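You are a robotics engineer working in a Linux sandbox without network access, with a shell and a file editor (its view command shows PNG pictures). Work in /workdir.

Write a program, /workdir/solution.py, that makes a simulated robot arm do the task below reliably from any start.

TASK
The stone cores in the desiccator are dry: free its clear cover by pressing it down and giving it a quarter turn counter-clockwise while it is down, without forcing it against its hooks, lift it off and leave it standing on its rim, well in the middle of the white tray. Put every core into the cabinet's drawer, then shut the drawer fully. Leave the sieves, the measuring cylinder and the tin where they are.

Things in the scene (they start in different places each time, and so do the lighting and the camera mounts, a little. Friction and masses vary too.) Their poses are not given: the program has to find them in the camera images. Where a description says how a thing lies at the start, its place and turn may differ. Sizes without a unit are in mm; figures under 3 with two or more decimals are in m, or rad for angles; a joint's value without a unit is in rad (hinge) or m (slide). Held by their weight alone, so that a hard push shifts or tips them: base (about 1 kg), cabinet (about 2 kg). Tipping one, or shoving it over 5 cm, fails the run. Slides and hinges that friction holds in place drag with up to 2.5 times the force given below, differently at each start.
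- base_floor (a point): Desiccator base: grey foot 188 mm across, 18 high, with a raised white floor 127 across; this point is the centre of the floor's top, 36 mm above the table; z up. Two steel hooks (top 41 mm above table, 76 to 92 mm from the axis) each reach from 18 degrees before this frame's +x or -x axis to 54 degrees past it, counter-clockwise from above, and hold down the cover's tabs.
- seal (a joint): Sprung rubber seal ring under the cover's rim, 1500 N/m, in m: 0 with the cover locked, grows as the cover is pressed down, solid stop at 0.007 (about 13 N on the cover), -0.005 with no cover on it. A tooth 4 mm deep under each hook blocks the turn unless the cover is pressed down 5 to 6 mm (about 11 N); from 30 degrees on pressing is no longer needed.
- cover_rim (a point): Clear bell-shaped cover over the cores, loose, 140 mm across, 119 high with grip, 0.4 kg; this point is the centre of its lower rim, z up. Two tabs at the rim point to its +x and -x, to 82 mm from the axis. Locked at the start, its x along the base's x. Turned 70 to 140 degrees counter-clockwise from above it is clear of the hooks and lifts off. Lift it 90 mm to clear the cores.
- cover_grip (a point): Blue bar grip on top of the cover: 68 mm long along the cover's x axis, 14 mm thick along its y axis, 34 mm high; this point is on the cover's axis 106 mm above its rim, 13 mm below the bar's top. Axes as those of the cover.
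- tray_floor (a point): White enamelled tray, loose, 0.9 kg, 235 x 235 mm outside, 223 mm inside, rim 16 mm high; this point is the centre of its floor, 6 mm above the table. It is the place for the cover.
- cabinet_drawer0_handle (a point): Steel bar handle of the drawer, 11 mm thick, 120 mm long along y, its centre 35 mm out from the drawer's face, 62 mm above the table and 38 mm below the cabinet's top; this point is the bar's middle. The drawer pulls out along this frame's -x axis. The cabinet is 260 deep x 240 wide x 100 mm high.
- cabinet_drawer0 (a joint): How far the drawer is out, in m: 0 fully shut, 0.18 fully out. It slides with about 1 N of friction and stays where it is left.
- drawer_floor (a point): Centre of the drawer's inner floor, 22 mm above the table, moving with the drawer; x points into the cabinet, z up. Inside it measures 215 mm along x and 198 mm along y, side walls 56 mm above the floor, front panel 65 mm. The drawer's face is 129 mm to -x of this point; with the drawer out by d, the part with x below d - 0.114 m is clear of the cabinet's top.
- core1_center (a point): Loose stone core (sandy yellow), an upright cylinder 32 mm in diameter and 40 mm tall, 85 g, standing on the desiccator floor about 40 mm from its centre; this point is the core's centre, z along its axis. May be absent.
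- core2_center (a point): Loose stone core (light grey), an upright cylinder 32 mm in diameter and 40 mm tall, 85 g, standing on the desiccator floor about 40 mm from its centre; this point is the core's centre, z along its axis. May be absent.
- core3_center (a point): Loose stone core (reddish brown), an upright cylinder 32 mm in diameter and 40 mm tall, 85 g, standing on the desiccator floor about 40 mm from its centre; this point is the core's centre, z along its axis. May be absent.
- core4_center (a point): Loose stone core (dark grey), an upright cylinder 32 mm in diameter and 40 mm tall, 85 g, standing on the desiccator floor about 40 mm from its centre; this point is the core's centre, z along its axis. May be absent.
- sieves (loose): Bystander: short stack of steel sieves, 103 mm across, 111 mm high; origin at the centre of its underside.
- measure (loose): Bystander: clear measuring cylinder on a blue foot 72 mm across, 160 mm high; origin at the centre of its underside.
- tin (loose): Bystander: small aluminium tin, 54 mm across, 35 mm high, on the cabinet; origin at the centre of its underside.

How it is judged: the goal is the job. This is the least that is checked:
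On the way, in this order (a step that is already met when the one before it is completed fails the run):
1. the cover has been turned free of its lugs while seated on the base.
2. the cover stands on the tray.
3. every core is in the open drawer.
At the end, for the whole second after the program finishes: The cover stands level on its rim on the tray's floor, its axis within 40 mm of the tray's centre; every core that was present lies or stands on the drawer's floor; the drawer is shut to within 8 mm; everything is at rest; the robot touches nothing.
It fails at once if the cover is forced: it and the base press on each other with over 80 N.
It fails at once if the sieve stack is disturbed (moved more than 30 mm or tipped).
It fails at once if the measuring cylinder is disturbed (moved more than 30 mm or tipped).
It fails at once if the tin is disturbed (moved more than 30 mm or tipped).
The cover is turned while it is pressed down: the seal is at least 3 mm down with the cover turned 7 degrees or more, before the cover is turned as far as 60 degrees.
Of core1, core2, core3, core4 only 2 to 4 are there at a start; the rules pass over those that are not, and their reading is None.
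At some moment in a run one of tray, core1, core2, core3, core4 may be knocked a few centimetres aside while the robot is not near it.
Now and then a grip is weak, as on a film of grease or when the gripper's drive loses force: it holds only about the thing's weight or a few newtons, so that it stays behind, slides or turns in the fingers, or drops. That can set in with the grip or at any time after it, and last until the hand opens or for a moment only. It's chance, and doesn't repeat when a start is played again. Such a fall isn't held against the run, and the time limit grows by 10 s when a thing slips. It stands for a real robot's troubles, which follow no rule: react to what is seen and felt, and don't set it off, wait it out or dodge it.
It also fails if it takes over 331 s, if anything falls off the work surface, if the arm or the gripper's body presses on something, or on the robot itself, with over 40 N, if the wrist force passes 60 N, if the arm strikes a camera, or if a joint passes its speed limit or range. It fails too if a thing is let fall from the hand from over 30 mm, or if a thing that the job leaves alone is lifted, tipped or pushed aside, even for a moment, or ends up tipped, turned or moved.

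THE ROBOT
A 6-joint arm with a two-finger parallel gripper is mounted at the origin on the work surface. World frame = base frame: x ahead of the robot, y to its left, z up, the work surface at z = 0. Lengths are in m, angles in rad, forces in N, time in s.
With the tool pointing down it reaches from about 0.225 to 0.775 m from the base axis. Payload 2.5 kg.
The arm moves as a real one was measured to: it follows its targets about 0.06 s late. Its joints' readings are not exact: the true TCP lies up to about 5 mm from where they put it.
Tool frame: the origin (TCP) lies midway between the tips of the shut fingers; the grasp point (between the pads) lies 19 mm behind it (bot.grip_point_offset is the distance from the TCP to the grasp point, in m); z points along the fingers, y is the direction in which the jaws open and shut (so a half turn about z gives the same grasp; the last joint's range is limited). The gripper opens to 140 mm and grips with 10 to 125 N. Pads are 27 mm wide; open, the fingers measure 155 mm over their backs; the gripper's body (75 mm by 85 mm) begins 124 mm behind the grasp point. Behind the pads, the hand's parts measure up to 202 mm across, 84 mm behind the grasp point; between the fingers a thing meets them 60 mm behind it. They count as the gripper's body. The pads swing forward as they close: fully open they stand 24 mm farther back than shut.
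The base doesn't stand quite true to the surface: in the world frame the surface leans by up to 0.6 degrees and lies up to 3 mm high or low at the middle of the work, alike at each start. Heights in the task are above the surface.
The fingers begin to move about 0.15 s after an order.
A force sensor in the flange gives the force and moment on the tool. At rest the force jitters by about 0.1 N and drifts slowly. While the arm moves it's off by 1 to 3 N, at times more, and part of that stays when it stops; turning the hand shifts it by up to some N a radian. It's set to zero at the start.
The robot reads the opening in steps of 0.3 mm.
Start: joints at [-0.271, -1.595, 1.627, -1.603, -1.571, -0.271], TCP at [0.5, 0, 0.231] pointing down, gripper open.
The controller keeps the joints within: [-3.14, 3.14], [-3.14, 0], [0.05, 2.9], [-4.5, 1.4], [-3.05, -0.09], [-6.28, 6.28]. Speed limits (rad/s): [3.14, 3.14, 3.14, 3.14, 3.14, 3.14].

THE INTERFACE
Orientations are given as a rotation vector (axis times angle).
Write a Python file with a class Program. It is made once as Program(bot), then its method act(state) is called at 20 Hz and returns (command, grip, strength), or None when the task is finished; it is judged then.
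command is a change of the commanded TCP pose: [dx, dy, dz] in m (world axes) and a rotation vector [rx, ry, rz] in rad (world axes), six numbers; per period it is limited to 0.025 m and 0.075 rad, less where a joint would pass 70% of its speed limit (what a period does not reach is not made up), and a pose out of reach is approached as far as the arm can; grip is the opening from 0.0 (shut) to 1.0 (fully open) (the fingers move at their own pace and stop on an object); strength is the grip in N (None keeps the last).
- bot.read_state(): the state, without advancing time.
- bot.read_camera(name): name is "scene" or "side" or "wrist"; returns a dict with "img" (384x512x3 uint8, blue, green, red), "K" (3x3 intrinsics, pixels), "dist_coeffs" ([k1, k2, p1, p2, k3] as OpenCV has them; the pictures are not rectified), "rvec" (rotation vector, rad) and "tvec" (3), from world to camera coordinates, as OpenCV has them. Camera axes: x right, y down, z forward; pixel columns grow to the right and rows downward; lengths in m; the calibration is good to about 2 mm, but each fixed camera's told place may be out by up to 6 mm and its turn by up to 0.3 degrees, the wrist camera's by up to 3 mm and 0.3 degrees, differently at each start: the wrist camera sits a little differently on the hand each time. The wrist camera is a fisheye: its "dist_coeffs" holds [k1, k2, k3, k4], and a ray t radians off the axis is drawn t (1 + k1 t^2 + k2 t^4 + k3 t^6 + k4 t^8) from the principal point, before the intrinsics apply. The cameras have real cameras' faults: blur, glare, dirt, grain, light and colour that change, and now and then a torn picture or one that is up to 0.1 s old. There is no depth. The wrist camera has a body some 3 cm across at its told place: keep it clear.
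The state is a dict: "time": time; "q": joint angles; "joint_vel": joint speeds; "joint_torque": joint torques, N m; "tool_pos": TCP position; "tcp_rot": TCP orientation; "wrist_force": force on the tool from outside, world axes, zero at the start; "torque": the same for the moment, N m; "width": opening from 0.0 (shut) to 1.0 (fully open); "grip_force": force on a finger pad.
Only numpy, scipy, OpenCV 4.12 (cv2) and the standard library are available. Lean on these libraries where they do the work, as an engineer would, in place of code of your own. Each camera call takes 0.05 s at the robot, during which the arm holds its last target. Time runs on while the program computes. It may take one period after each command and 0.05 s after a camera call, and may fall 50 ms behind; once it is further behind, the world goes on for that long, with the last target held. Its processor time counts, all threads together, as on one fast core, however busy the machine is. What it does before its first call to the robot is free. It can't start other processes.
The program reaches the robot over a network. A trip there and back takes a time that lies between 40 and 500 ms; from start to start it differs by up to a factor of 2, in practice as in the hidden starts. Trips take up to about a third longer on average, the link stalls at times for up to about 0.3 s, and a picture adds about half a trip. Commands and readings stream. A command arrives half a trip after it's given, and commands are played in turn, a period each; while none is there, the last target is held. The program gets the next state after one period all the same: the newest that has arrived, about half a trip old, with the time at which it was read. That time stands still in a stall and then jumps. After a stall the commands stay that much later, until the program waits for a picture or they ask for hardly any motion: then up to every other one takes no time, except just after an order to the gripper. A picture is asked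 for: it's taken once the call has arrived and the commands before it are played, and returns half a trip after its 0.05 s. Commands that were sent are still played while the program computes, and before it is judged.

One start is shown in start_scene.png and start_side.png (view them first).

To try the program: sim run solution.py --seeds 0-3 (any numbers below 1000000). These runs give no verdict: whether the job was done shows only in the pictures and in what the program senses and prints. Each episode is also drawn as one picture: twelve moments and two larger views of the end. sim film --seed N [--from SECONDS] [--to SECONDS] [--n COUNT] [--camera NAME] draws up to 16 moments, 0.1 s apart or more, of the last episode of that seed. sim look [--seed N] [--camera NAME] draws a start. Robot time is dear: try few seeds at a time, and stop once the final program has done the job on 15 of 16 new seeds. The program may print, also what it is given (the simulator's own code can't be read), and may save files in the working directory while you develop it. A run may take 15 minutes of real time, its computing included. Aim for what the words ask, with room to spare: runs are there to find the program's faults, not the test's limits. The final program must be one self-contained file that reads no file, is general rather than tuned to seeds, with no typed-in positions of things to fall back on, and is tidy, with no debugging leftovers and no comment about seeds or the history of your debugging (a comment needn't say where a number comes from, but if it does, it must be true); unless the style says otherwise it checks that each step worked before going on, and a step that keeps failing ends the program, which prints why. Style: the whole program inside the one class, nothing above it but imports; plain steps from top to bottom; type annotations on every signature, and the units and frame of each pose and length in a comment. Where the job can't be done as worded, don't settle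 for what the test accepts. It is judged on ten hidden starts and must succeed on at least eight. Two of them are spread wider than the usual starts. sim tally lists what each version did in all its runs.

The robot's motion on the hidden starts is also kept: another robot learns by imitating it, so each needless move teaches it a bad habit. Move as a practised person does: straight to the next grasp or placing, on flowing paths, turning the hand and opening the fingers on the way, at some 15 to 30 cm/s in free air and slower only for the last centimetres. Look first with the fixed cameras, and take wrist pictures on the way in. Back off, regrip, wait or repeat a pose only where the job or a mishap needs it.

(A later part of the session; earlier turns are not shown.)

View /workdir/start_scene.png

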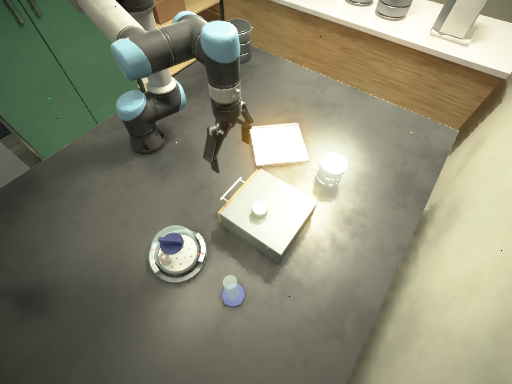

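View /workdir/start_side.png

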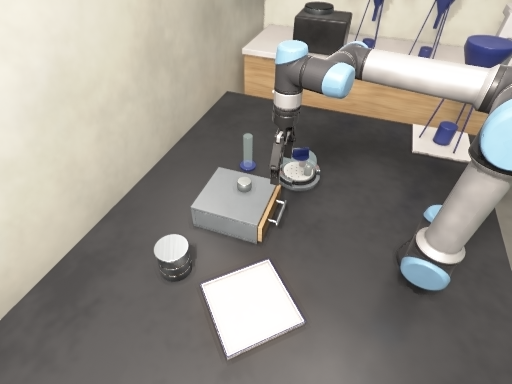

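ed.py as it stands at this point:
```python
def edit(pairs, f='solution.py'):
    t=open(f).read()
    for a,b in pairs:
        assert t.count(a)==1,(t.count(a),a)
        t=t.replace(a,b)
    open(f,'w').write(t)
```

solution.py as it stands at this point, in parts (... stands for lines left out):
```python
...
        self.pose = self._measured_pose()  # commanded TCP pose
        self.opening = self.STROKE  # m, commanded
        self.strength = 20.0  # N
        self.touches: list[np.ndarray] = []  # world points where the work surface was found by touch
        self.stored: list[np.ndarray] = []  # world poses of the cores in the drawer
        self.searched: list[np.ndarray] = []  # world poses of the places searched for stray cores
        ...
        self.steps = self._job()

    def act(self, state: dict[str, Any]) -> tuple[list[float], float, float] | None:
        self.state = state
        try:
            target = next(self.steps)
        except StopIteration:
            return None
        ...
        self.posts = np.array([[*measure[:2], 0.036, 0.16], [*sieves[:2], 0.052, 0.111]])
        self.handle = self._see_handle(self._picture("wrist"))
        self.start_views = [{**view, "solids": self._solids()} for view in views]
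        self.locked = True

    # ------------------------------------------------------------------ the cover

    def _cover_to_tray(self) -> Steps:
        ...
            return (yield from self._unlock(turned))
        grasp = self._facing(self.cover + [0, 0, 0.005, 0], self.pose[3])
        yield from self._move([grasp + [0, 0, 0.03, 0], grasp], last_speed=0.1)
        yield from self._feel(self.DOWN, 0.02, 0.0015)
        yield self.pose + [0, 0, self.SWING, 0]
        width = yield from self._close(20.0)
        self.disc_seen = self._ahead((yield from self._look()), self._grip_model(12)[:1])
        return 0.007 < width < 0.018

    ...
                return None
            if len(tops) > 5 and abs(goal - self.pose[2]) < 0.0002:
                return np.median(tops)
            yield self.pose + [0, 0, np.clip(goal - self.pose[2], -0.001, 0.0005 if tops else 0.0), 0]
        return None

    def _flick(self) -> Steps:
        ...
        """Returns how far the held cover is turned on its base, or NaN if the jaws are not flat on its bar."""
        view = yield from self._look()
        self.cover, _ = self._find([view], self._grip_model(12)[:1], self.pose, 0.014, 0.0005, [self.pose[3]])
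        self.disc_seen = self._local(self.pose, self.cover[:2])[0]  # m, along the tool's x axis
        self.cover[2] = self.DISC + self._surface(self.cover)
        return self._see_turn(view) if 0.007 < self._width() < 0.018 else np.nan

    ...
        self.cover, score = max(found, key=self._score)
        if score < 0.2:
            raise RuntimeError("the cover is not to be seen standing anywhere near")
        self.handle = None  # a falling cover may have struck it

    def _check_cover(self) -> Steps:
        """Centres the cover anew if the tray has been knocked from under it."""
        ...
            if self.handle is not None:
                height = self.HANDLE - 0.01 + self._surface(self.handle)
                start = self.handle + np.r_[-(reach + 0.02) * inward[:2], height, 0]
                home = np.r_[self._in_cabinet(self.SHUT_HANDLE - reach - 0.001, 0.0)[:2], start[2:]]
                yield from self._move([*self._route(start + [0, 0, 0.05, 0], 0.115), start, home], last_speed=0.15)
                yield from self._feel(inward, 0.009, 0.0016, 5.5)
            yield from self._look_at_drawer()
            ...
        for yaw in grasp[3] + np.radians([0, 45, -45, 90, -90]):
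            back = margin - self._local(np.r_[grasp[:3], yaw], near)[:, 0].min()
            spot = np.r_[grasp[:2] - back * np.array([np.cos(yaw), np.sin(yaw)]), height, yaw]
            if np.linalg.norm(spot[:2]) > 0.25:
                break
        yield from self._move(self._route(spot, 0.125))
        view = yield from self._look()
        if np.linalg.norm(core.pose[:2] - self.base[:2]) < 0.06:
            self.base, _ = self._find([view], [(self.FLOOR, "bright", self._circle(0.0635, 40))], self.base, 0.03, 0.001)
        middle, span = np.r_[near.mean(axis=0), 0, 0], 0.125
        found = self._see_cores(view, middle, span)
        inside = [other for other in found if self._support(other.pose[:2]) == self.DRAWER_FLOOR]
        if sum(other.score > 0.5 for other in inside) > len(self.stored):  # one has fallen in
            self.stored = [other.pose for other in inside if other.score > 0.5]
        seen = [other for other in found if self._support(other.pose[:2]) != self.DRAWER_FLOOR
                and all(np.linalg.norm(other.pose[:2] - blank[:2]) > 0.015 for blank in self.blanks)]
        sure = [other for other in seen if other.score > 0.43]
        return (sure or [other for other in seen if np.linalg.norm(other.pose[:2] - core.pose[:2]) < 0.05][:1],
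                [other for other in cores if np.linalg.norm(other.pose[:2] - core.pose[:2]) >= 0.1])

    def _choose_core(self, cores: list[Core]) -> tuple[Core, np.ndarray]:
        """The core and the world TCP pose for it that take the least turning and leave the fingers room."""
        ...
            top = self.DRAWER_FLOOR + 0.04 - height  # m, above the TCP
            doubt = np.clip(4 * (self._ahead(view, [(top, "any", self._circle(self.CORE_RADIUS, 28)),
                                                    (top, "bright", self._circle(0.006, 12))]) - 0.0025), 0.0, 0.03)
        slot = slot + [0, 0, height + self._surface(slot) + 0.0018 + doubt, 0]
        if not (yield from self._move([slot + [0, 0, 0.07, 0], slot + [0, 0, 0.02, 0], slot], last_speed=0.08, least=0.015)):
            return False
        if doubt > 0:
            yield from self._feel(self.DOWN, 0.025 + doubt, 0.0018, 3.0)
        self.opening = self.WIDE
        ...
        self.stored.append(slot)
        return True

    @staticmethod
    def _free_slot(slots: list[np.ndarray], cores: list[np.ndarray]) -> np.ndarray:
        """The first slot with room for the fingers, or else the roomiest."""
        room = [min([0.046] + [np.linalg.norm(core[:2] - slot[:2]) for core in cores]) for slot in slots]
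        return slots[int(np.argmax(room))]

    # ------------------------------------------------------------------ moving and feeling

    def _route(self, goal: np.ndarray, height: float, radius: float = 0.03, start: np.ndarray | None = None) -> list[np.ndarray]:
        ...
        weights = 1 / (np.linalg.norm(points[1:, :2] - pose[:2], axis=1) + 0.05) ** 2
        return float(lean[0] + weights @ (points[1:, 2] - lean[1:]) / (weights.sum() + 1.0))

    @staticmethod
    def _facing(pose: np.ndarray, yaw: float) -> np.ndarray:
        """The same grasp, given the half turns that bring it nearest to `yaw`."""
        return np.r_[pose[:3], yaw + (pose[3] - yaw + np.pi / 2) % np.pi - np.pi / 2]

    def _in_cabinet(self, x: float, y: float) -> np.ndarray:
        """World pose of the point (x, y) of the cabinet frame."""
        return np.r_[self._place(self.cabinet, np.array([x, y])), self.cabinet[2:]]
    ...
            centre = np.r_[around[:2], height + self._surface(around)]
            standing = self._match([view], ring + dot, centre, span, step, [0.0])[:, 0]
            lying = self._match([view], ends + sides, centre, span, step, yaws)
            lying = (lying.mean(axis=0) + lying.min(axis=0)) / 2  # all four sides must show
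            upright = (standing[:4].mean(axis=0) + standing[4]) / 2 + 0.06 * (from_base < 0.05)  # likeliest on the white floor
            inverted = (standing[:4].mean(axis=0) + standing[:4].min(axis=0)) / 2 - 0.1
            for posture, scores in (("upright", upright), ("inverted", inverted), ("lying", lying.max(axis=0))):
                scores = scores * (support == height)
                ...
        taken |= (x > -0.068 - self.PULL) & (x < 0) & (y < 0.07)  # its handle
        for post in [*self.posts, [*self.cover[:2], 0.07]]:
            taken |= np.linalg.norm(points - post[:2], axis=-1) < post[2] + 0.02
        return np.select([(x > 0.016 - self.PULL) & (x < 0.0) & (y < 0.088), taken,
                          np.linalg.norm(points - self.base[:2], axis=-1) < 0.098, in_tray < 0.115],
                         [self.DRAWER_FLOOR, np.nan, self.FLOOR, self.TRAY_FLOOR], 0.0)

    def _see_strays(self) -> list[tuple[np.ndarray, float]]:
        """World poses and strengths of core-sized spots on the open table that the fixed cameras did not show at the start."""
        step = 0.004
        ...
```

```bash
cd /workdir && python3 - <<'P'
from ed import edit
edit([
('''        self.state = state
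        try:''','''        self.state = state
        self.weakest = min(self.weakest, state["grip_force"])
        try:'''),
('''        self.touches: list''','''        self.weakest = 0.0  # N, the least grip force since the fingers last closed
        self.locked = True  # whether the cover is under the hooks
        self.disc_seen = 0.0  # m along the tool's x axis, where the cover's disc appeared once it was gripped
        self.resting_force = np.zeros(3)  # N, world, at the last wrist picture
        self.touches: list'''),
('''        self.locked = True

    # ---''','''
    # ---'''),
('''[:2])[0]  # m, along the tool's x axis
''','''[:2])[0]
'''),
('''            yield self.pose
        return self._width()''','''            yield self.pose
        self.weakest = strength
        return self._width()'''),
('''        slot = slot + [0, 0, height + self._surface(slot) + 0.0018 + doubt, 0]
        if not (yield from self._move([slot + [0, 0, 0.07, 0], slot + [0, 0, 0.02, 0], slot], last_speed=0.08, least=0.015)):
            return False
''','''        slot = slot + [0, 0, height + self._surface(slot) + 0.0018, 0]
        way = [slot + [0, 0, lift, 0] for lift in (0.07, 0.02 + doubt, doubt)]
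        for target in self._move(way, last_speed=0.08, least=0.015):
            if self.weakest < 0.8 * self.strength:  # the grip has faltered
                doubt = max(doubt, 0.01)
            yield np.r_[target[:2], max(target[2], min(self.pose[2], slot[2] + doubt)), target[3]]
        if self._width() < 0.015:
            return False
'''),
("self._feel(self.DOWN, 0.02, 0.0015)","self._feel(self.DOWN, 0.025, 0.0018)"),
('''        self.handle = None  # a falling cover may have struck it
''','''        if np.linalg.norm(self.cover[:2] - self.base[:2]) > 0.05:
            self.handle = None  # the falling cover may have struck it
'''),
('''            if np.linalg.norm(spot[:2]) > 0.25:
''','''            if np.linalg.norm(spot[:2]) > 0.25 and np.linalg.norm(spot[:2] - self.posts[:, :2], axis=1).min() > 0.1:
'''),
('''        middle, span = np.r_[near.mean(axis=0), 0, 0], 0.125
        found = self._see_cores(view, middle, span)
        inside = [other for other in found if self._support(other.pose[:2]) == self.DRAWER_FLOOR]
        if sum(other.score > 0.5 for other in inside) > len(self.stored):  # one has fallen in
            self.stored = [other.pose for other in inside if other.score > 0.5]
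        seen = [other for other in found if self._support(other.pose[:2]) != self.DRAWER_FLOOR
                and all(np.linalg.norm(other.pose[:2] - blank[:2]) > 0.015 for blank in self.blanks)]
        sure = [other for other in seen if other.score > 0.43]
        return (sure or [other for other in seen if np.linalg.norm(other.pose[:2] - core.pose[:2]) < 0.05][:1],
                [other for other in cores if np.linalg.norm(other.pose[:2] - core.pose[:2]) >= 0.1])
''','''        found = self._see_cores(view, np.r_[near.mean(axis=0), 0, 0], 0.125)
        inside = [other.pose for other in found if self._in_drawer(other.pose[:2]) and other.score > 0.5]
        if core.posture == "unseen" and len(inside) == len(self.stored) + 1:  # a dropped core has fallen in
            self.stored = inside
        found = [other for other in found if not self._in_drawer(other.pose[:2])
                 and all(self._gap(other.pose, blank) > 0.015 for blank in self.blanks)]
        sure = [other for other in found if other.score > 0.43]
        faint = [other for other in found if other.posture == "lying" and self._gap(other.pose, core.pose) < 0.05]
        return sure or faint[:1], [other for other in cores if self._gap(other.pose, core.pose) >= 0.1]
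'''),
('''        return np.select([(x > 0.016 - self.PULL) & (x < 0.0) & (y < 0.088), taken,
''','''        return np.select([self._in_drawer(points), taken,
'''),
('''    def _see_strays(self)''','''    def _in_drawer(self, points: np.ndarray, margin: float = 0.0) -> np.ndarray:
        """Whether cores at the world x, y `points` are in the open drawer, and `margin` clear of the cabinet's top."""
        local = self._local(self.cabinet, points)
        return (local[..., 0] > 0.016 - self.PULL) & (local[..., 0] < -margin) & (np.abs(local[..., 1]) < 0.088)

    def _see_strays(self)'''),
('''  # all four sides must show
''','''  # all four sides must show
            lying *= self._in_drawer(points, 0.024) | ~self._in_drawer(points)  # the top's edge can pass for one of them
'''),
('''    @staticmethod
    def _is_free(''','''    @staticmethod
    def _gap(pose: np.ndarray, other: np.ndarray) -> float:
        """Level distance between two world poses."""
        return float(np.linalg.norm(pose[:2] - other[:2]))

    @staticmethod
    def _is_free('''),
("start, home], last_speed=0.15)","start, home], last_speed=0.14)"),
("self.SHUT_HANDLE - reach - 0.001, 0.0)","self.SHUT_HANDLE - reach, 0.0)"),
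])
import re
s=open('solution.py').read()
s=re.sub(r'np\.linalg\.norm\(([\w.]+)\[:2\] - ([\w.]+)\[:2\]\)',r'self._gap(\1, \2)',s).replace('return float(self._gap(pose, other))','return float(np.linalg.norm(pose[:2] - other[:2]))')
open('solution.py','w').write(s)
P
sed -n 1,500p solution.py
```

```bash
cd /workdir && sed -n 415,720p solution.py; awk 'length>125{print FILENAME": "FNR": "length}' solution.py
```

```text
from collections.abc import Generator, Sequence
from operator import attrgetter
from typing import Any, NamedTuple

import cv2
import numpy as np
from numpy.lib.stride_tricks import sliding_window_view
from scipy.ndimage import maximum_filter
from scipy.spatial.transform import Rotation


class Program:
    """Unlocks the desiccator, stands its cover on the tray and shuts the cores in the drawer.

    Unless a comment says otherwise, lengths are in m, angles in rad and forces in N. A pose is
    [x, y, z, yaw] in the world frame; the hand always points down and its yaw is that of the
    tool's x axis. Steps are generators that yield one commanded TCP pose per period.
    """

    Steps = Generator[np.ndarray, None, Any]
    View = dict[str, Any]
    # Layers of (height above the thing's frame, cue, rows of [x, y, direction of the inward normal]).
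    Model = list[tuple[float, str, np.ndarray]]

    class Core(NamedTuple):
        pose: np.ndarray  # world pose of the point under its middle; the yaw is that of a lying core's axis
        posture: str  # "upright", "inverted", "lying", or "unseen" for a mere place to look at
        score: float = 0.0  # how well it matched the picture, up to about 1

    PERIOD = 0.05  # s
    SPEED = 0.27  # m/s, in free air
    TURN_RATE = 1.15  # rad/s
    TRIES = 5
    STROKE = 0.14  # m, the gripper's full opening
    DOWN = np.array([0.0, 0.0, -1.0])  # world

    # The work surface's z as the robot reads it, fitted to touches: m, per m of y, and per m of reach.
    LEAN = np.array([-0.0033, 0.0066, 0.0032])

    # Heights above the work surface, m.
    FLOOR = 0.036  # desiccator's floor
    DISC = 0.114  # blue disc under the grip of the locked cover
    TRAY_FLOOR = 0.006
    DRAWER_FLOOR = 0.022
    HANDLE = 0.062
    HOOKS = 0.041

    GRIP_HEIGHT = 0.087  # m, of the TCP above the held cover's rim
    SWING = 0.003  # m, by which the pads swing forward as they close on the cover's bar
    WIDE = 0.055  # m, opening for the cover's bar and for the cores
    SKEW = np.radians(45)  # of the jaws to the grip bar before they flick it round
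    QUARTER = np.radians(96)  # turn of the cover on its base
    SHUT_HANDLE = -0.0505  # m, x of the shut drawer's handle in the cabinet frame
    PULL = 0.155  # m, how far the drawer is opened
    CORE_RADIUS = 0.016  # m

    # Weights of log blue, green and red that make each cue; the cue "any" takes every colour edge.
    CUES = {"bright": (1 / 3, 1 / 3, 1 / 3), "blue": (1, -0.5, -0.5), "wood": (-1, 0, 1), "red": (-0.5, -0.5, 1)}

    def __init__(self, bot: Any) -> None:
        cv2.setNumThreads(1)
        self.bot = bot
        self.state = bot.read_state()
        self.pose = self._measured_pose()  # commanded TCP pose
        self.opening = self.STROKE  # m, commanded
        self.strength = 20.0  # N
        self.weakest = 0.0  # N, the least grip force since the fingers last closed
        self.locked = True  # whether the cover is under the hooks
        self.disc_seen = 0.0  # m along the tool's x axis, where the cover's disc appeared once it was gripped
        self.resting_force = np.zeros(3)  # N, world, at the last wrist picture
        self.touches: list[np.ndarray] = []  # world points where the work surface was found by touch
        self.stored: list[np.ndarray] = []  # world poses of the cores in the drawer
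        self.searched: list[np.ndarray] = []  # world poses of the places searched for stray cores
        self.blanks: list[np.ndarray] = []  # world poses where the fingers closed on nothing
        self.steps = self._job()

    def act(self, state: dict[str, Any]) -> tuple[list[float], float, float] | None:
        self.state = state
        self.weakest = min(self.weakest, state["grip_force"])
        try:
            target = next(self.steps)
        except StopIteration:
            return None
        except RuntimeError as reason:
            print(f"Stopped: {reason}")
            return None
        dx, dy, dz, turn = target - self.pose
        self.pose = target.copy()
        return [dx, dy, dz, 0.0, 0.0, turn], self.opening / self.STROKE, self.strength

    # ------------------------------------------------------------------ the job

    def _job(self) -> Steps:
        self._survey()
        yield from self._cover_to_tray()
        yield from self._open_drawer()
        yield from self._cores_to_drawer()
        yield from self._shut_drawer()
        yield from self._check_cover()
        print("Done.")

    def _survey(self) -> None:
        """Finds everything from the start pose."""
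        desiccator = [(self.DISC, "blue", self._circle(0.036, 16)), (self.FLOOR, "bright", self._circle(0.0635, 16)),
                      (0.018, "bright", self._circle(0.094, 16))]
        cabinet = [(0.1, "any", self._box(0.26, 0.24, 6) + [0.13, 0, 0]),
                   (0.087, "wood", self._sides(0.02, 0.235, 6) + [-0.012, 0, 0])]
        middle, span = np.array([0.5, 0.0, 0.0]), (0.36, 0.72)  # m, world: the arm's working area
        for _ in range(self.TRIES):
            views = [self._picture("scene"), self._picture("side")]
            self.base, base_score = self._find(views, desiccator, middle, span, 0.005)
            self.tray, tray_score = self._find(views, self._tray_model(6), middle, span, 0.006, np.radians(np.arange(0, 90, 6)))
            # The cabinet frame lies on the work surface, under the middle of the top's front edge.
            self.cabinet, cabinet_score = self._find(views, cabinet, middle, span, 0.006, np.radians(np.arange(-60, 61, 4)))
            if min(base_score, tray_score, cabinet_score) > 0.3:
                break
        else:
            raise RuntimeError("the desiccator, the tray or the cabinet is not to be seen")
        self.cover, _ = self._find(views, self._grip_model(5), self.base + [0, 0, self.DISC + self._surface(self.base), 0],
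                                   0.009, 0.0015, np.radians(np.arange(-90, 90, 6)))  # frame on top of the blue disc
        measure, _ = self._find(views, [(0.006, "blue", self._circle(0.036, 16)), (0.16, "bright", self._circle(0.017, 8))],
                                middle + [0.1, 0, 0], span, 0.005)
        sieves, _ = self._find(views, [(0.111, "any", self._circle(0.0515, 24))], middle + [0.1, 0, 0], span, 0.005)
        # The tall bystanders: rows of world x and y, radius and height.
        self.posts = np.array([[*measure[:2], 0.036, 0.16], [*sieves[:2], 0.052, 0.111]])
        self.handle = self._see_handle(self._picture("wrist"))
        self.start_views = [{**view, "solids": self._solids()} for view in views]

    # ------------------------------------------------------------------ the cover

    def _cover_to_tray(self) -> Steps:
        for _ in range(self.TRIES):
            if (yield from self._grip_cover()) and (yield from self._carry_cover()):
                return
        raise RuntimeError("the cover could not be brought to the tray")

    def _grip_cover(self) -> Steps:
        """Takes the cover by its grip, unlocking it if need be. Returns whether it is held and free."""
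        self.opening = self.WIDE
        hover = self._facing(self.cover + [0, 0, 0.065, self.SKEW * self.locked], np.clip(self.pose[3], 0.2, 1.0))
        yield from self._move(self._route(hover, 0.18))
        view = yield from self._look()
        cover, score = self._find([view], self._grip_model(12)[:1], self.cover, 0.025, 0.001)
        if score < 0.35:
            yield from self._relocate_cover(self.cover)
            return False
        self.cover, _ = self._find([view], self._grip_model(12), cover, 0.002, 0.0005, np.radians(np.arange(-90, 90, 2)))
        turned = self.QUARTER
        if np.linalg.norm(self.cover[:3] - self.base[:3] - [0, 0, self.DISC]) < 0.02:
            turned = self._see_turn(view)
        self.locked = not self._is_free(turned)
        if self.locked:
            return (yield from self._unlock(turned))
        grasp = self._facing(self.cover + [0, 0, 0.005, 0], self.pose[3])
        yield from self._move([grasp + [0, 0, 0.03, 0], grasp], last_speed=0.1)
        yield from self._feel(self.DOWN, 0.025, 0.0018)
        yield self.pose + [0, 0, self.SWING, 0]
        width = yield from self._close(20.0)
        self.disc_seen = self._ahead((yield from self._look()), self._grip_model(12)[:1])
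        return 0.007 < width < 0.018

    def _unlock(self, turned: float) -> Steps:
        """Presses the cover, now `turned` on its base, down and turns it free. Returns whether that worked.

        Under the full press the rubber seal holds the cover harder than the table holds the base,
        so a steady turn only spins the whole desiccator. The fingertips therefore press on the disc
        with the jaws askew to the bar: closing them flicks the tabs past the teeth faster than the
        base can follow. The rest of the turn is made under a light press, which lets the seal slide.
        """
        if turned < np.radians(8):
            self.cover[3] -= turned  # still locked: the hooks show its yaw better than the bar does
        start = self._facing(self.cover + [0, 0, 0.001, self.SKEW], self.pose[3])
        yield from self._move([start + [0, 0, 0.035, 0], start], last_speed=0.12)
        top = yield from self._press()
        if top is None:
            return False
        self.touches = [np.r_[start[:2], top + self.SWING - self.DISC]]
        pressed = self.pose[2]  # world z of the TCP
        while True:
            yield from self._flick()
            turned = yield from self._look_at_turn()
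            if turned > np.radians(31.5):
                break
            self.opening = self.WIDE
            yield from self._hold(4)
            if np.isnan(turned) or self.pose[3] > 2.6:  # the wrist has no room for another flick
                return False
            askew = np.r_[self.cover[:2], top, self.pose[3] + self.SKEW]
            yield from self._move([np.r_[self.pose[:2], top, self.pose[3]], askew, np.r_[askew[:2], pressed, askew[3]]],
                                  last_speed=0.03)
        yield np.r_[self.pose[:2], top + self.SWING - 0.0013, self.pose[3]]  # the light press
        for _ in range(3):
            turn = self.QUARTER - turned  # about the cover's axis, which the flick leaves a little beside the tool's
            offset = Rotation.from_euler("z", turn).apply([*(self.pose - self.cover)[:2], 0])
            yield from self._move([np.r_[self.cover[:2] + offset[:2], self.pose[2], self.pose[3] + turn]])
            turned = yield from self._look_at_turn()
            if self._is_free(turned):
                self.locked = False
                return True
            if np.isnan(turned) or self.pose[3] + self.QUARTER - turned > 5.0:
                break
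        self.opening = self.WIDE
        yield from self._hold(4)
        return False

    def _press(self) -> Steps:
        """Presses the cover some 4 mm down. Returns the TCP's z at first touch, or None if the seal was not felt."""
        stiffness, preload = 1500.0, 3.5  # N/m of the seal; N at which the cover leaves its hooks
        depth, sag = 0.0042, 0.0008  # m; the arm itself gives way by `sag` under the press
        free, tops = [self.state["wrist_force"][2]], []
        lowest = self.pose[2] - 0.022
        for _ in range(80):
            z, push = self.state["tool_pos"][2], self.state["wrist_force"][2] - np.median(free[-6:])
            if push > 2.8:
                tops.append(z + (push - preload) / stiffness)
            else:
                free.append(self.state["wrist_force"][2])
                tops.clear()
            goal = (np.median(tops) if tops else z) - depth - sag
            if push > 25 or goal < lowest:
                return None
            if len(tops) > 5 and abs(goal - self.pose[2]) < 0.0002:
                return np.median(tops)
            yield self.pose + [0, 0, np.clip(goal - self.pose[2], -0.001, 0.0005 if tops else 0.0), 0]
        return None

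    def _flick(self) -> Steps:
        """Snaps the jaws shut on the bar. The wrist turns with them, and rises as the pads swing forward."""
        self.opening, self.strength = 0.0, 60.0
        start = self.pose
        for tick in range(9):
            yield start + [0, 0, np.interp(tick, [1, 4], [0, 0.002]), np.interp(tick, [2, 7], [0, 0.37])]

    def _look_at_turn(self) -> Steps:
        """Returns how far the held cover is turned on its base, or NaN if the jaws are not flat on its bar."""
        view = yield from self._look()
        self.cover, _ = self._find([view], self._grip_model(12)[:1], self.pose, 0.014, 0.0005, [self.pose[3]])
        self.disc_seen = self._local(self.pose, self.cover[:2])[0]
        self.cover[2] = self.DISC + self._surface(self.cover)
        return self._see_turn(view) if 0.007 < self._width() < 0.018 else np.nan

    def _carry_cover(self) -> Steps:
        """Lifts the held cover off and stands it on the tray. Returns whether it stands in the middle."""
        self.strength = 20.0
        height = self.TRAY_FLOOR + self.GRIP_HEIGHT  # of the TCP once the cover stands on the tray
        hover = np.r_[self.tray[:2], height + 0.06, self.cabinet[3] + np.pi / 2]  # turned as the handle will need it
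        lift = self.pose + [0, 0, 0.1, 0]
        if (yield from self._move([lift, *self._route(hover, hover[2], 0.095, lift)], least=0.005)):
            view = yield from self._look()
            self._see_tray([view])
            slid = np.clip(4 * (self._ahead(view, self._grip_model(12)[:1]) - self.disc_seen - 0.001), 0.0, 0.04)
            above = np.r_[self.tray[:2], height + self._surface(self.tray) + 0.004 + slid, self.pose[3]]
            held = yield from self._move([above + [0, 0, 0.02, 0], above], last_speed=0.08, least=0.005)
            if held and (yield from self._feel(self.DOWN, 0.025 + slid, 0.0015)) and self._width() > 0.005:
                if slid < 0.004:
                    self.touches.append(self.pose[:3] - [0, 0, height])
                self.opening = 0.04
                yield from self._hold(1)
                self.cover = np.r_[self.pose[:2], height - 0.002, self.pose[3]]
                if self._see_cover_on_tray([(yield from self._look())]):
                    return True
        yield from self._relocate_cover(self._measured_pose())
        return False

    def _relocate_cover(self, near: np.ndarray) -> Steps:
        """Finds the cover, which has left the hand or is not where it was expected, around the world pose `near`."""
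        self.opening = self.WIDE
        yield from self._hold(3)
        yield from self._move([np.r_[self.pose[:2], max(self.pose[2], 0.2), self.pose[3]]])
        views = [(yield from self._look()), self._picture("scene"), self._picture("side")]
        found = [self._find(views, self._grip_model(6)[:1], np.r_[near[:2], z], 0.25, 0.003) for z in np.arange(0.085, 0.165, 0.01)]
        cover, _ = max(found, key=self._score)
        found = [self._find(views, self._grip_model(6), cover + [0, 0, dz, 0], 0.009, 0.0015, np.radians(np.arange(-90, 90, 6)))
                 for dz in (-0.004, 0.0, 0.004)]
        self.cover, score = max(found, key=self._score)
        if score < 0.2:
            raise RuntimeError("the cover is not to be seen standing anywhere near")
        if self._gap(self.cover, self.base) > 0.05:
            self.handle = None  # the falling cover may have struck it

    def _check_cover(self) -> Steps:
        """Centres the cover anew if the tray has been knocked from under it."""
        for _ in range(3):
            if self._see_cover_on_tray([self._picture("scene"), self._picture("side")]):
                return
        yield from self._cover_to_tray()
        yield from self._move([self.pose + [0, 0, 0.07, 0]])

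    # ------------------------------------------------------------------ the drawer

    def _open_drawer(self) -> Steps:
        height = self.HANDLE - 0.012  # of the TCP above the work surface
        for _ in range(self.TRIES):
            if self.handle is None:
                yield from self._look_at_drawer()
                continue
            self.opening = 0.036
            grasp = self.handle + [0, 0, height + self._surface(self.handle), np.pi / 2]
            yield from self._move([*self._route(grasp + [0, 0, 0.055, 0], 0.16), grasp], last_speed=0.13)
            if (yield from self._close(12.0)) > 0.005:
                pulled = self._in_cabinet(self.SHUT_HANDLE - self.PULL, 0.0)
                yield from self._move([pulled + [0, 0, height + self._surface(pulled), np.pi / 2]], speed=0.17, least=0.004)
                yield from self._hold(2)
                if 0.005 < self._width() < 0.015:
                    self.handle = pulled
                    self.opening = 0.036
                    yield from self._hold(3)
                    return
            self.opening = 0.036
            yield from self._hold(5)
            self.handle = None
        raise RuntimeError("the drawer could not be opened")

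    def _shut_drawer(self) -> Steps:
        """Pushes the handle home with the edges of the fingers."""
        inward = np.array([np.cos(self.cabinet[3]), np.sin(self.cabinet[3]), 0.0])
        reach = 0.019  # m, from the TCP to the middle of a handle that the pads' edges touch
        for _ in range(self.TRIES):
            if self.handle is not None:
                height = self.HANDLE - 0.01 + self._surface(self.handle)
                start = self.handle + np.r_[-(reach + 0.02) * inward[:2], height, 0]
                home = np.r_[self._in_cabinet(self.SHUT_HANDLE - reach, 0.0)[:2], start[2:]]
                yield from self._move([*self._route(start + [0, 0, 0.05, 0], 0.115), start, home], last_speed=0.14)
                yield from self._feel(inward, 0.009, 0.0016, 5.5)
            yield from self._look_at_drawer()
            if self.handle is not None and (self.handle - self.cabinet)[:3] @ inward > self.SHUT_HANDLE - 0.004:
                return
        raise RuntimeError("the drawer could not be shut")

    def _look_at_drawer(self) -> Steps:
        """Rises in front of the cabinet and finds the handle."""
        spot = self._in_cabinet(-0.1, 0.0) + [0, 0, 0.13, 0]
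        near = self._gap(spot, self.pose) < 0.06
        yield from self._move([spot] if near else self._route(spot, 0.16))
        self.handle = self._see_handle((yield from self._look()))

    # ------------------------------------------------------------------ the cores

    def _cores_to_drawer(self) -> Steps:
        cores = [self.Core(self.base, "unseen")]  # still to be fetched
        count, failures = 2, 0  # at least `count` cores are there
        while failures < self.TRIES:
            cores = cores or self._search(len(self.stored) < count)
            if not cores:
                if len(self.stored) < count:
                    raise RuntimeError("a core is lost, or has rolled out of reach")
                return
            seen, elsewhere = yield from self._look_at_cores(cores)
            count = max(count, len(self.stored) + sum(core.score > 0.5 for core in seen))
            cores = seen + elsewhere
            if not seen:
                continue
            core, grasp = self._choose_core(seen)
            cores = [other for other in cores if other is not core]
            if not (yield from self._grip_core(core, grasp)):
                self.blanks.append(core.pose)
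                failures += 1
                continue
            count = max(count, len(self.stored) + 1)
            if not (yield from self._store_core(core)):
                cores.append(self.Core(self._measured_pose(), "unseen"))
                self.searched.clear()
                failures += 1
        raise RuntimeError("the cores keep slipping from the fingers")

    def _search(self, missing: bool) -> list[Core]:
        """The next place to look for a stray core, if any; while one is known to be `missing`, faint hints will do."""
        if len(self.stored) == 4:
            return []
        hints = self._see_strays()
        if missing:
            hints += [(self.base, 5.0), (self._in_cabinet(-0.07, 0.0), 4.5)]
            hints += [(self.base + [x, y, 0, 0], 0.0) for x, y, _ in self._circle(0.2, 8)]
        for place, strength in sorted(hints, key=self._score, reverse=True):
            new = all(self._gap(place, other) > 0.06 for other in self.searched)
            if new and (missing or strength > 6.0) and 0.22 < np.linalg.norm(place[:2]) < 0.78:
                if not np.isnan(self._support(place[:2])):
                    self.searched.append(place)
                    return [self.Core(place, "unseen")]
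        return []

    def _look_at_cores(self, cores: list[Core]) -> Steps:
        """Looks on the way to the next core. Returns the cores seen outside the drawer, and those out of view."""
        self.opening = self.WIDE
        core, grasp = self._choose_core(cores)
        near = np.array([other.pose[:2] for other in cores if self._gap(other.pose, core.pose) < 0.1])
        margin, height = (0.09, 0.15) if core.posture == "unseen" else (0.05, 0.13)  # m: the fingers must hide none
        for yaw in grasp[3] + np.radians([0, 45, -45, 90, -90]):
            back = margin - self._local(np.r_[grasp[:3], yaw], near)[:, 0].min()
            spot = np.r_[grasp[:2] - back * np.array([np.cos(yaw), np.sin(yaw)]), height, yaw]
            if np.linalg.norm(spot[:2]) > 0.25 and np.linalg.norm(spot[:2] - self.posts[:, :2], axis=1).min() > 0.1:
                break
        yield from self._move(self._route(spot, 0.125))
        view = yield from self._look()
        if self._gap(core.pose, self.base) < 0.06:
            self.base, _ = self._find([view], [(self.FLOOR, "bright", self._circle(0.0635, 40))], self.base, 0.03, 0.001)
        found = self._see_cores(view, np.r_[near.mean(axis=0), 0, 0], 0.125)
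        inside = [other.pose for other in found if self._in_drawer(other.pose[:2]) and other.score > 0.5]
        if core.posture == "unseen" and len(inside) == len(self.stored) + 1:  # a dropped core has fallen in
            self.stored = inside
        found = [other for other in found if not self._in_drawer(other.pose[:2])
                 and all(self._gap(other.pose, blank) > 0.015 for blank in self.blanks)]
        sure = [other for other in found if other.score > 0.43]
        faint = [other for other in found if other.posture == "lying" and self._gap(other.pose, core.pose) < 0.05]
        return sure or faint[:1], [other for other in cores if self._gap(other.pose, core.pose) >= 0.1]

    def _choose_core(self, cores: list[Core]) -> tuple[Core, np.ndarray]:
        """The core and the world TCP pose for it that take the least turning and leave the fingers room."""
        options = []
        for core in cores:
            turns = np.radians(np.arange(-90, 90, 5))  # from the yaw that the drawer needs
            if core.posture == "lying":
                turns = (core.pose[3] - self.cabinet[3] + np.array([0.5, 1]) * np.pi) % np.pi - np.pi / 2  # across, or end on
            for turn in turns:
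                grasp = np.r_[core.pose[:2], core.pose[2] + (0.006 if core.posture == "lying" else 0.012), self.cabinet[3] + turn]
                room = 0.01  # m, between the open fingers and the other cores
                for other in cores:
                    if other is not core and other.posture != "unseen":
                        x, y = np.abs(self._local(grasp, other.pose[:2]))
                        room = min(room, np.hypot(max(x - 0.0135, 0), max(y - 0.04, 0)) - self.CORE_RADIUS)
                blocked = np.mean(self._under_hand(grasp) > grasp[2]) if core.posture != "unseen" else 0.0
                end_on = core.posture == "lying" and turn == turns[1]
                options.append(((core, grasp), 1000 * room - 40 * blocked - 2 * end_on - abs(turn)))
        return max(options, key=self._score)[0]

    def _under_hand(self, grasp: np.ndarray) -> np.ndarray:
        """World z below which each of some points of the open hand, at the world pose `grasp`, may meet something."""
        fingers = self._place(grasp, np.array([[x, y] for x in (-0.014, 0.014) for y in (-0.041, -0.027, 0.027, 0.041)]))
        knuckles = self._place(grasp, np.array([[x, y] for x in (-0.021, 0.021) for y in (-0.07, -0.05, 0.05, 0.07)]))
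        support = np.nan_to_num(self._support(np.vstack([fingers, knuckles])), nan=0.105)
        support[support == self.FLOOR] = self.HOOKS
        support[len(fingers):] -= 0.06  # the knuckles stand this much above the fingertips
        return support + self._surface(grasp)

    def _grip_core(self, core: Core, grasp: np.ndarray) -> Steps:
        """Closes on the core at the world TCP pose `grasp`, feeling its way where it is tight. Returns whether it is held."""
        clear = np.r_[grasp[:2], max(grasp[2], self._under_hand(grasp).max() + 0.004), grasp[3]]
        above = np.r_[clear[:2], max(clear[2] + 0.045, 0.09 if self._support(grasp[:2]) == self.FLOOR else 0.12), clear[3]]
        yield from self._move([above, clear + [0, 0, 0.035, 0], clear], last_speed=0.12)
        if clear[2] > grasp[2] + 0.001:
            if (yield from self._feel(self.DOWN, clear[2] - grasp[2], 0.002)):
                yield from self._move([self.pose + [0, 0, self.SWING, 0]])
        if 0.026 < (yield from self._close(10.0)) < 0.046:
            return True
        self.opening = self.WIDE
        yield from self._hold(5)
        return False

    def _store_core(self, core: Core) -> Steps:
        """Sets the held core down in the drawer. Returns whether it did."""
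        height = self.DRAWER_FLOOR + self.pose[2] - core.pose[2]  # of the TCP once the core rests in the drawer
        side = np.sign(self._local(self.cabinet, self.pose[:2])[1])
        slots = [self._in_cabinet(x, side * y) for y in (-0.035, 0.035, 0.0) for x in (-0.042, -0.09)]
        look = self._in_cabinet(-0.105, side * 0.08) + [0, 0, 0.135, 0]
        if not (yield from self._move(self._route(look, 0.135), least=0.015)):
            return False
        view = yield from self._look()
        seen = [other.pose for other in self._see_cores(view, self._in_cabinet(-0.06, 0.0), 0.09)
                if other.score > 0.43 and self._gap(other.pose, self.pose) > 0.03]
        slot = self._free_slot(slots, self.stored + seen)
        doubt = 0.01  # m, by which it may hang lower than it was gripped
        if core.posture == "upright" and height < self.DRAWER_FLOOR + 0.02:
            top = self.DRAWER_FLOOR + 0.04 - height  # m, above the TCP
            doubt = np.clip(4 * (self._ahead(view, [(top, "any", self._circle(self.CORE_RADIUS, 28)),
                                                    (top, "bright", self._circle(0.006, 12))]) - 0.0025), 0.0, 0.03)
        slot = slot + [0, 0, height + self._surface(slot) + 0.0018, 0]
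        way = [slot + [0, 0, lift, 0] for lift in (0.07, 0.02 + doubt, doubt)]
        for target in self._move(way, last_speed=0.08, least=0.015):
            if self.weakest < 0.8 * self.strength:  # the grip has faltered
                doubt = max(doubt, 0.01)
            yield np.r_[target[:2], max(target[2], min(self.pose[2], slot[2] + doubt)), target[3]]
        if self._width() < 0.015:
            return False
        if doubt > 0:
            yield from self._feel(self.DOWN, 0.025 + doubt, 0.0018, 3.0)
        self.opening = self.WIDE
        yield from self._hold(3)
        self.stored.append(slot)
        return True

    @staticmethod
    def _free_slot(slots: list[np.ndarray], cores: list[np.ndarray]) -> np.ndarray:
        """The first slot with room for the fingers, or else the roomiest."""
        room = [min([0.046] + [self._gap(core, slot) for core in cores]) for slot in slots]
        return slots[int(np.argmax(room))]

    # ------------------------------------------------------------------ moving and feeling

    def _route(self, goal: np.ndarray, height: float, radius: float = 0.03, start: np.ndarray | None = None) -> list[np.ndarray]:
        """Way points that arch up to z = `height` and bend round the cabinet and the tall bystanders by `radius`."""
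        start = self.pose if start is None else start
        t = np.linspace(0, 1, 9)[:, None]
        outward = np.array([-np.cos(self.cabinet[3]), -np.sin(self.cabinet[3]), 0, 0])
        boxes = np.array([[0.13, 0, 0.13, 0.12]])  # cabinet frame: x and y of the middle, half length and half width
        if radius > 0.05:  # a falling cover that struck the handle would overturn
            boxes = np.array([[0.12, 0, 0.14, 0.12], [0, 0, 0.065, 0.06]])
        for bulge in np.arange(0, 0.25, 0.01):
            points = start + t * (goal - start) + 4 * t * (1 - t) * bulge * outward
            from_boxes = np.abs(self._local(self.cabinet, points[:, None, :2]) - boxes[:, :2]) - boxes[:, 2:]
            gaps = np.c_[np.linalg.norm(np.maximum(from_boxes, 0), axis=2),
```

```text
                grasp = np.r_[core.pose[:2], core.pose[2] + (0.006 if core.posture == "lying" else 0.012), self.cabinet[3] + turn]
                room = 0.01  # m, between the open fingers and the other cores
                for other in cores:
                    if other is not core and other.posture != "unseen":
                        x, y = np.abs(self._local(grasp, other.pose[:2]))
                        room = min(room, np.hypot(max(x - 0.0135, 0), max(y - 0.04, 0)) - self.CORE_RADIUS)
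                blocked = np.mean(self._under_hand(grasp) > grasp[2]) if core.posture != "unseen" else 0.0
                end_on = core.posture == "lying" and turn == turns[1]
                options.append(((core, grasp), 1000 * room - 40 * blocked - 2 * end_on - abs(turn)))
        return max(options, key=self._score)[0]

    def _under_hand(self, grasp: np.ndarray) -> np.ndarray:
        """World z below which each of some points of the open hand, at the world pose `grasp`, may meet something."""
        fingers = self._place(grasp, np.array([[x, y] for x in (-0.014, 0.014) for y in (-0.041, -0.027, 0.027, 0.041)]))
        knuckles = self._place(grasp, np.array([[x, y] for x in (-0.021, 0.021) for y in (-0.07, -0.05, 0.05, 0.07)]))
        support = np.nan_to_num(self._support(np.vstack([fingers, knuckles])), nan=0.105)
        support[support == self.FLOOR] = self.HOOKS
        support[len(fingers):] -= 0.06  # the knuckles stand this much above the fingertips
        return support + self._surface(grasp)

    def _grip_core(self, core: Core, grasp: np.ndarray) -> Steps:
        """Closes on the core at the world TCP pose `grasp`, feeling its way where it is tight. Returns whether it is held."""
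        clear = np.r_[grasp[:2], max(grasp[2], self._under_hand(grasp).max() + 0.004), grasp[3]]
        above = np.r_[clear[:2], max(clear[2] + 0.045, 0.09 if self._support(grasp[:2]) == self.FLOOR else 0.12), clear[3]]
        yield from self._move([above, clear + [0, 0, 0.035, 0], clear], last_speed=0.12)
        if clear[2] > grasp[2] + 0.001:
            if (yield from self._feel(self.DOWN, clear[2] - grasp[2], 0.002)):
                yield from self._move([self.pose + [0, 0, self.SWING, 0]])
        if 0.026 < (yield from self._close(10.0)) < 0.046:
            return True
        self.opening = self.WIDE
        yield from self._hold(5)
        return False

    def _store_core(self, core: Core) -> Steps:
        """Sets the held core down in the drawer. Returns whether it did."""
        height = self.DRAWER_FLOOR + self.pose[2] - core.pose[2]  # of the TCP once the core rests in the drawer
        side = np.sign(self._local(self.cabinet, self.pose[:2])[1])
        slots = [self._in_cabinet(x, side * y) for y in (-0.035, 0.035, 0.0) for x in (-0.042, -0.09)]
        look = self._in_cabinet(-0.105, side * 0.08) + [0, 0, 0.135, 0]
        if not (yield from self._move(self._route(look, 0.135), least=0.015)):
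            return False
        view = yield from self._look()
        seen = [other.pose for other in self._see_cores(view, self._in_cabinet(-0.06, 0.0), 0.09)
                if other.score > 0.43 and self._gap(other.pose, self.pose) > 0.03]
        slot = self._free_slot(slots, self.stored + seen)
        doubt = 0.01  # m, by which it may hang lower than it was gripped
        if core.posture == "upright" and height < self.DRAWER_FLOOR + 0.02:
            top = self.DRAWER_FLOOR + 0.04 - height  # m, above the TCP
            doubt = np.clip(4 * (self._ahead(view, [(top, "any", self._circle(self.CORE_RADIUS, 28)),
                                                    (top, "bright", self._circle(0.006, 12))]) - 0.0025), 0.0, 0.03)
        slot = slot + [0, 0, height + self._surface(slot) + 0.0018, 0]
        way = [slot + [0, 0, lift, 0] for lift in (0.07, 0.02 + doubt, doubt)]
        for target in self._move(way, last_speed=0.08, least=0.015):
            if self.weakest < 0.8 * self.strength:  # the grip has faltered
                doubt = max(doubt, 0.01)
            yield np.r_[target[:2], max(target[2], min(self.pose[2], slot[2] + doubt)), target[3]]
        if self._width() < 0.015:
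            return False
        if doubt > 0:
            yield from self._feel(self.DOWN, 0.025 + doubt, 0.0018, 3.0)
        self.opening = self.WIDE
        yield from self._hold(3)
        self.stored.append(slot)
        return True

    @staticmethod
    def _free_slot(slots: list[np.ndarray], cores: list[np.ndarray]) -> np.ndarray:
        """The first slot with room for the fingers, or else the roomiest."""
        room = [min([0.046] + [self._gap(core, slot) for core in cores]) for slot in slots]
        return slots[int(np.argmax(room))]

    # ------------------------------------------------------------------ moving and feeling

    def _route(self, goal: np.ndarray, height: float, radius: float = 0.03, start: np.ndarray | None = None) -> list[np.ndarray]:
        """Way points that arch up to z = `height` and bend round the cabinet and the tall bystanders by `radius`."""
        start = self.pose if start is None else start
        t = np.linspace(0, 1, 9)[:, None]
        outward = np.array([-np.cos(self.cabinet[3]), -np.sin(self.cabinet[3]), 0, 0])
        boxes = np.array([[0.13, 0, 0.13, 0.12]])  # cabinet frame: x and y of the middle, half length and half width
        if radius > 0.05:  # a falling cover that struck the handle would overturn
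            boxes = np.array([[0.12, 0, 0.14, 0.12], [0, 0, 0.065, 0.06]])
        for bulge in np.arange(0, 0.25, 0.01):
            points = start + t * (goal - start) + 4 * t * (1 - t) * bulge * outward
            from_boxes = np.abs(self._local(self.cabinet, points[:, None, :2]) - boxes[:, :2]) - boxes[:, 2:]
            gaps = np.c_[np.linalg.norm(np.maximum(from_boxes, 0), axis=2),
                         np.linalg.norm(points[:, None, :2] - self.posts[:, :2], axis=2) - self.posts[:, 2] - 0.02]
            if np.all(gaps >= np.minimum(radius, np.minimum(gaps[0], gaps[-1])) - 0.003):
                break
        points[0, 2] = max(start[2], height - 0.02)
        points[1:-1, 2] = np.maximum(points[1:-1, 2], height)
        points[-1, 2] = max(goal[2], height - 0.025)
        return [*points, goal]

    def _move(self, points: Sequence[np.ndarray], speed: float = SPEED, last_speed: float = SPEED, least: float = -1.0) -> Steps:
        """Flows through the poses; the last leg is capped at `last_speed` (m/s).

        Brakes and returns False if the opening falls below `least`: what was held is gone.
        """
        points = np.array([self.pose, *points])
        legs = np.diff(points, axis=0)
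        speeds = np.r_[np.full(len(legs) - 1, speed), min(speed, last_speed)]
        times = np.r_[0, np.cumsum(np.maximum(np.linalg.norm(legs[:, :3], axis=1) / speeds, np.abs(legs[:, 3]) / self.TURN_RATE) + 1e-6)]
        window = np.hanning(11)[1:-1]
        ticks = np.arange(2 - len(window), np.ceil(times[-1] / self.PERIOD) + len(window)) * self.PERIOD
        path = np.array([np.convolve(np.interp(ticks, times, column), window / window.sum(), "valid") for column in points.T]).T
        for target in path:
            if self._width() < least:
                step = target - self.pose
                for share in (0.8, 0.6, 0.4, 0.2):
                    yield self.pose + share * step
                return False
            yield target
        return True

    def _feel(self, direction: np.ndarray, reach: float, lead: float, resistance: float = 3.5) -> Steps:
        """Creeps along the world `direction` for up to `reach` until it meets resistance. Returns whether it did.

        The command never leads the last reading by more than `lead`, which bounds the force however late the link is.
        """
        start = self.pose[:3] @ direction
        for _ in range(400):
            at = self.state["tool_pos"] @ direction
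            if self._force() @ direction < self.resting_force @ direction - resistance:
                yield self.pose + np.r_[direction * (min(at, self.pose[:3] @ direction) - self.pose[:3] @ direction), 0]
                return True
            if at > start + reach:
                break
            yield self.pose + np.r_[direction * np.clip(at + lead - self.pose[:3] @ direction, 0, lead / 4), 0]
        return False

    def _close(self, strength: float) -> Steps:
        """Closes the fingers and returns the opening they stop at."""
        self.opening, self.strength = 0.0, strength
        yield from self._hold(4)
        for _ in range(30):
            if self.state["grip_force"] > 0.5 * strength or self._width() < 0.003:
                break
            yield self.pose
        self.weakest = strength
        return self._width()

    def _hold(self, periods: int) -> Steps:
        for _ in range(periods):
            yield self.pose

    def _look(self) -> Steps:
        """Takes a wrist picture at rest, and notes the force that is felt there."""
        yield from self._hold(2)
        view = self._picture("wrist")
        self.resting_force = self._force()
        if np.linalg.norm(self.state["tool_pos"] - self.pose[:3]) > 0.005 and np.abs(self.state["joint_vel"]).max() < 0.02:
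            self.pose = np.r_[self.state["tool_pos"], self.pose[3]]  # the arm could not follow some commands
        return view

    def _force(self) -> np.ndarray:
        """World force on the fingertips. Its level part comes from the moment, which is the steadier reading."""
        lever = 0.235  # m, from the sensor to the pads
        moment = self.state["torque"]
        return np.array([-moment[1] / lever, moment[0] / lever, self.state["wrist_force"][2]])

    def _width(self) -> float:
        return self.state["width"] * self.STROKE

    def _measured_pose(self) -> np.ndarray:
        x_axis = Rotation.from_rotvec(self.state["tcp_rot"]).apply([1, 0, 0])
        return np.r_[self.state["tool_pos"], np.arctan2(x_axis[1], x_axis[0])]

    def _surface(self, pose: np.ndarray) -> float:
        """World z of the work surface under `pose`: the robot's lean, corrected by the touches so far."""
        points = np.array([pose[:3], *self.touches])
        lean = self.LEAN @ [np.ones(len(points)), points[:, 1], np.linalg.norm(points[:, :2], axis=1)]
        weights = 1 / (np.linalg.norm(points[1:, :2] - pose[:2], axis=1) + 0.05) ** 2
        return float(lean[0] + weights @ (points[1:, 2] - lean[1:]) / (weights.sum() + 1.0))

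    @staticmethod
    def _facing(pose: np.ndarray, yaw: float) -> np.ndarray:
        """The same grasp, given the half turns that bring it nearest to `yaw`."""
        return np.r_[pose[:3], yaw + (pose[3] - yaw + np.pi / 2) % np.pi - np.pi / 2]

    def _in_cabinet(self, x: float, y: float) -> np.ndarray:
        """World pose of the point (x, y) of the cabinet frame."""
        return np.r_[self._place(self.cabinet, np.array([x, y])), self.cabinet[2:]]

    @staticmethod
    def _place(frame: np.ndarray, points: np.ndarray) -> np.ndarray:
        """World x, y of `points` given in the frame of the pose `frame`."""
        c, s = np.cos(frame[3]), np.sin(frame[3])
        return frame[:2] + points @ np.array([[c, s], [-s, c]])

    @staticmethod
    def _local(frame: np.ndarray, points: np.ndarray) -> np.ndarray:
        """World x, y `points` in the frame of the pose `frame`."""
        c, s = np.cos(frame[3]), np.sin(frame[3])
        return (points - frame[:2]) @ np.array([[c, -s], [s, c]])

    @staticmethod
    def _gap(pose: np.ndarray, other: np.ndarray) -> float:
        """Level distance between two world poses."""
        return float(np.linalg.norm(pose[:2] - other[:2]))

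    @staticmethod
    def _is_free(turned: float) -> bool:
        return np.radians(78) <= turned <= np.radians(130)

    @staticmethod
    def _score(found: tuple[Any, float]) -> float:
        return found[1]

    # ------------------------------------------------------------------ seeing the things

    def _see_turn(self, view: View) -> float:
        """How far the cover is turned on its base, counter-clockwise, from the red marks and the hooks' ends."""
        marks = np.vstack([self._box(0.008, 0.004, 3) + [x, 0, 0] for x in (-0.084, 0.084)])
        ends = np.array([[r * np.cos(a), r * np.sin(a), a + np.pi / 2]
                         for a in np.radians([-18, 54, 162, 234]) for r in (0.08, 0.084, 0.088)])
        turns = np.radians(np.arange(-20, 160, 1.5))
        base, _ = self._find([view], [(self.HOOKS, "red", marks), (self.HOOKS, "any", ends)],
                             np.r_[self.cover[:2], self._surface(self.cover)], 0.004, 0.001, self.cover[3] - turns)
        self.base = base * [1, 1, 0, 1]
        return self.cover[3] - base[3]

    def _ahead(self, view: View, model: Model) -> float:
        """Where the held thing appears along the tool's x axis; it seems to move ahead as it slides down in the fingers."""
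        held, _ = self._find([view], model, self.pose, 0.014, 0.0005)
        return self._local(self.pose, held[:2])[0]

    def _see_tray(self, views: list[View]) -> None:
        tray, score = self._find(views, self._tray_model(10), self.tray, 0.1, 0.002, np.radians(np.arange(0, 90, 3)))
        if score > 0.25:
            self.tray = tray

    def _see_cover_on_tray(self, views: list[View]) -> bool:
        """Finds both anew. Returns whether the cover stands well in the middle of the tray."""
        self._see_tray(views)
        cover, score = self._find(views, self._grip_model(12)[:1], self.cover, 0.08, 0.002, [self.cover[3]])
        if score > 0.3:
            self.cover = cover
        return score > 0.3 and self._gap(self.cover, self.tray) < 0.022

    def _see_handle(self, view: View) -> np.ndarray | None:
        """Refines the cabinet's pose. Returns the handle's, at z = 0, or None if it is not clearly seen."""
        front = [(0.087, "wood", self._box(0.0155, 0.235, 16)[:32] + [0.0428, 0, 0]),
                 (0.087, "wood", self._box(0.0155, 0.235, 3)[6:] + [0.0428, 0, 0]),
                 (self.HANDLE, "bright", self._sides(0.009, 0.11, 10))]
        level = [0, 0, self._surface(self.cabinet), 0]
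        handle, _ = self._find([view], front, self._in_cabinet(-0.13, 0.0) + level, 0.11, 0.003,
                               self.cabinet[3] + np.radians(np.arange(-4, 4.1, 2)))
        handle, score = self._find([view], front, handle, 0.006, 0.0005, handle[3] + np.radians(np.arange(-2, 2.1, 0.25)))
        if score < 0.3:
            return None
        # The top's front edge lies on the drawer's axis, near where it was last seen, and not in front of the shut panel.
        ahead = max(self._local(handle, self.cabinet[:2])[0] - 0.004, -self.SHUT_HANDLE + 0.008)
        inward = np.array([np.cos(handle[3]), np.sin(handle[3]), 0, 0])
        edge = [(0.1, "any", self._sides(0.0, 0.22, 24)[:24])]
        front_edge, _ = self._find([view], edge, handle + ahead * inward, 0.01, 0.001, [handle[3]])
        self.cabinet = (handle + self._local(handle, front_edge[:2])[0] * inward) * [1, 1, 0, 1]
        return handle * [1, 1, 0, 1]

    def _see_cores(self, view: View, around: np.ndarray, span: float) -> list[Core]:
        """What may be cores, best first, ahead of the fingers and within `span` of the world pose `around`."""
        step = 0.00125
        ring = [(0.04, "any", quarter) for quarter in np.split(self._circle(self.CORE_RADIUS, 28), 4)]
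        dot = [(0.04, "bright", self._circle(0.006, 12))]
        ends = [(0.029, "any", end) for end in np.split(self._sides(0.04, 0.024, 6), 2)]
        sides = [(0.016, "any", side) for side in np.split(self._box(0.036, 0.031, 6)[12:], 2)]
        yaws = np.radians(np.arange(0, 180, 10))
        points = self._grid(around, span, step)
        support = self._support(points)
        support[self._local(self.pose, points)[..., 0] < 0.0] = np.nan
        from_base = np.linalg.norm(points - self.base[:2], axis=-1)
        found = []
        for height in np.unique(support[~np.isnan(support)]):
            centre = np.r_[around[:2], height + self._surface(around)]
            standing = self._match([view], ring + dot, centre, span, step, [0.0])[:, 0]
            lying = self._match([view], ends + sides, centre, span, step, yaws)
            lying = (lying.mean(axis=0) + lying.min(axis=0)) / 2  # all four sides must show
            lying *= self._in_drawer(points, 0.024) | ~self._in_drawer(points)  # the top's edge can pass for one of them
            upright = (standing[:4].mean(axis=0) + standing[4]) / 2 + 0.06 * (from_base < 0.05)  # likeliest on the white floor
            inverted = (standing[:4].mean(axis=0) + standing[:4].min(axis=0)) / 2 - 0.1
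            for posture, scores in (("upright", upright), ("inverted", inverted), ("lying", lying.max(axis=0))):
                scores = scores * (support == height)
                for i, j in np.argwhere((scores == maximum_filter(scores, 15)) & (scores > 0.32)):
                    sunk = 0.018 * (height == self.FLOOR and from_base[i, j] > 0.062)  # m: it may rest on the grey foot
                    pose = np.r_[points[i, j], centre[2] - sunk, yaws[lying[:, i, j].argmax()]]
                    found.append(self.Core(pose, posture, float(scores[i, j])))
        cores: list[Program.Core] = []
        for core in sorted(found, key=attrgetter("score"), reverse=True):
            apart = 0.028 if core.posture == "upright" or core.score > 0.5 else 0.042  # a shadow can pass for a lying core
            if all(self._gap(core.pose, other.pose) > apart for other in cores):
                cores.append(core)
        return cores

    def _support(self, points: np.ndarray) -> np.ndarray:
        """Height above the work surface on which a core at the world x, y `points` would rest; NaN where none can."""
        in_cabinet, in_tray = self._local(self.cabinet, points), np.abs(self._local(self.tray, points)).max(axis=-1)
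        x, y = in_cabinet[..., 0], np.abs(in_cabinet[..., 1])
        taken = (x > -0.025 - self.PULL) & (x < 0.27) & (y < 0.11 + 0.02 * (x > -0.01))
        taken |= (np.abs(x + 0.008 + self.PULL) < 0.017) & (y < 0.125)  # the drawer's front panel
        taken |= (x > -0.068 - self.PULL) & (x < 0) & (y < 0.07)  # its handle
        for post in [*self.posts, [*self.cover[:2], 0.07]]:
            taken |= np.linalg.norm(points - post[:2], axis=-1) < post[2] + 0.02
        return np.select([self._in_drawer(points), taken,
                          np.linalg.norm(points - self.base[:2], axis=-1) < 0.098, in_tray < 0.115],
                         [self.DRAWER_FLOOR, np.nan, self.FLOOR, self.TRAY_FLOOR], 0.0)

solution.py: 112: 128
solution.py: 271: 132
solution.py: 273: 128
solution.py: 413: 126
solution.py: 415: 130
solution.py: 436: 126
solution.py: 489: 129
solution.py: 509: 129
solution.py: 517: 137
solution.py: 520: 128
solution.py: 693: 127
solution.py: 727: 127
solution.py: 768: 126
solution.py: 858: 126
```

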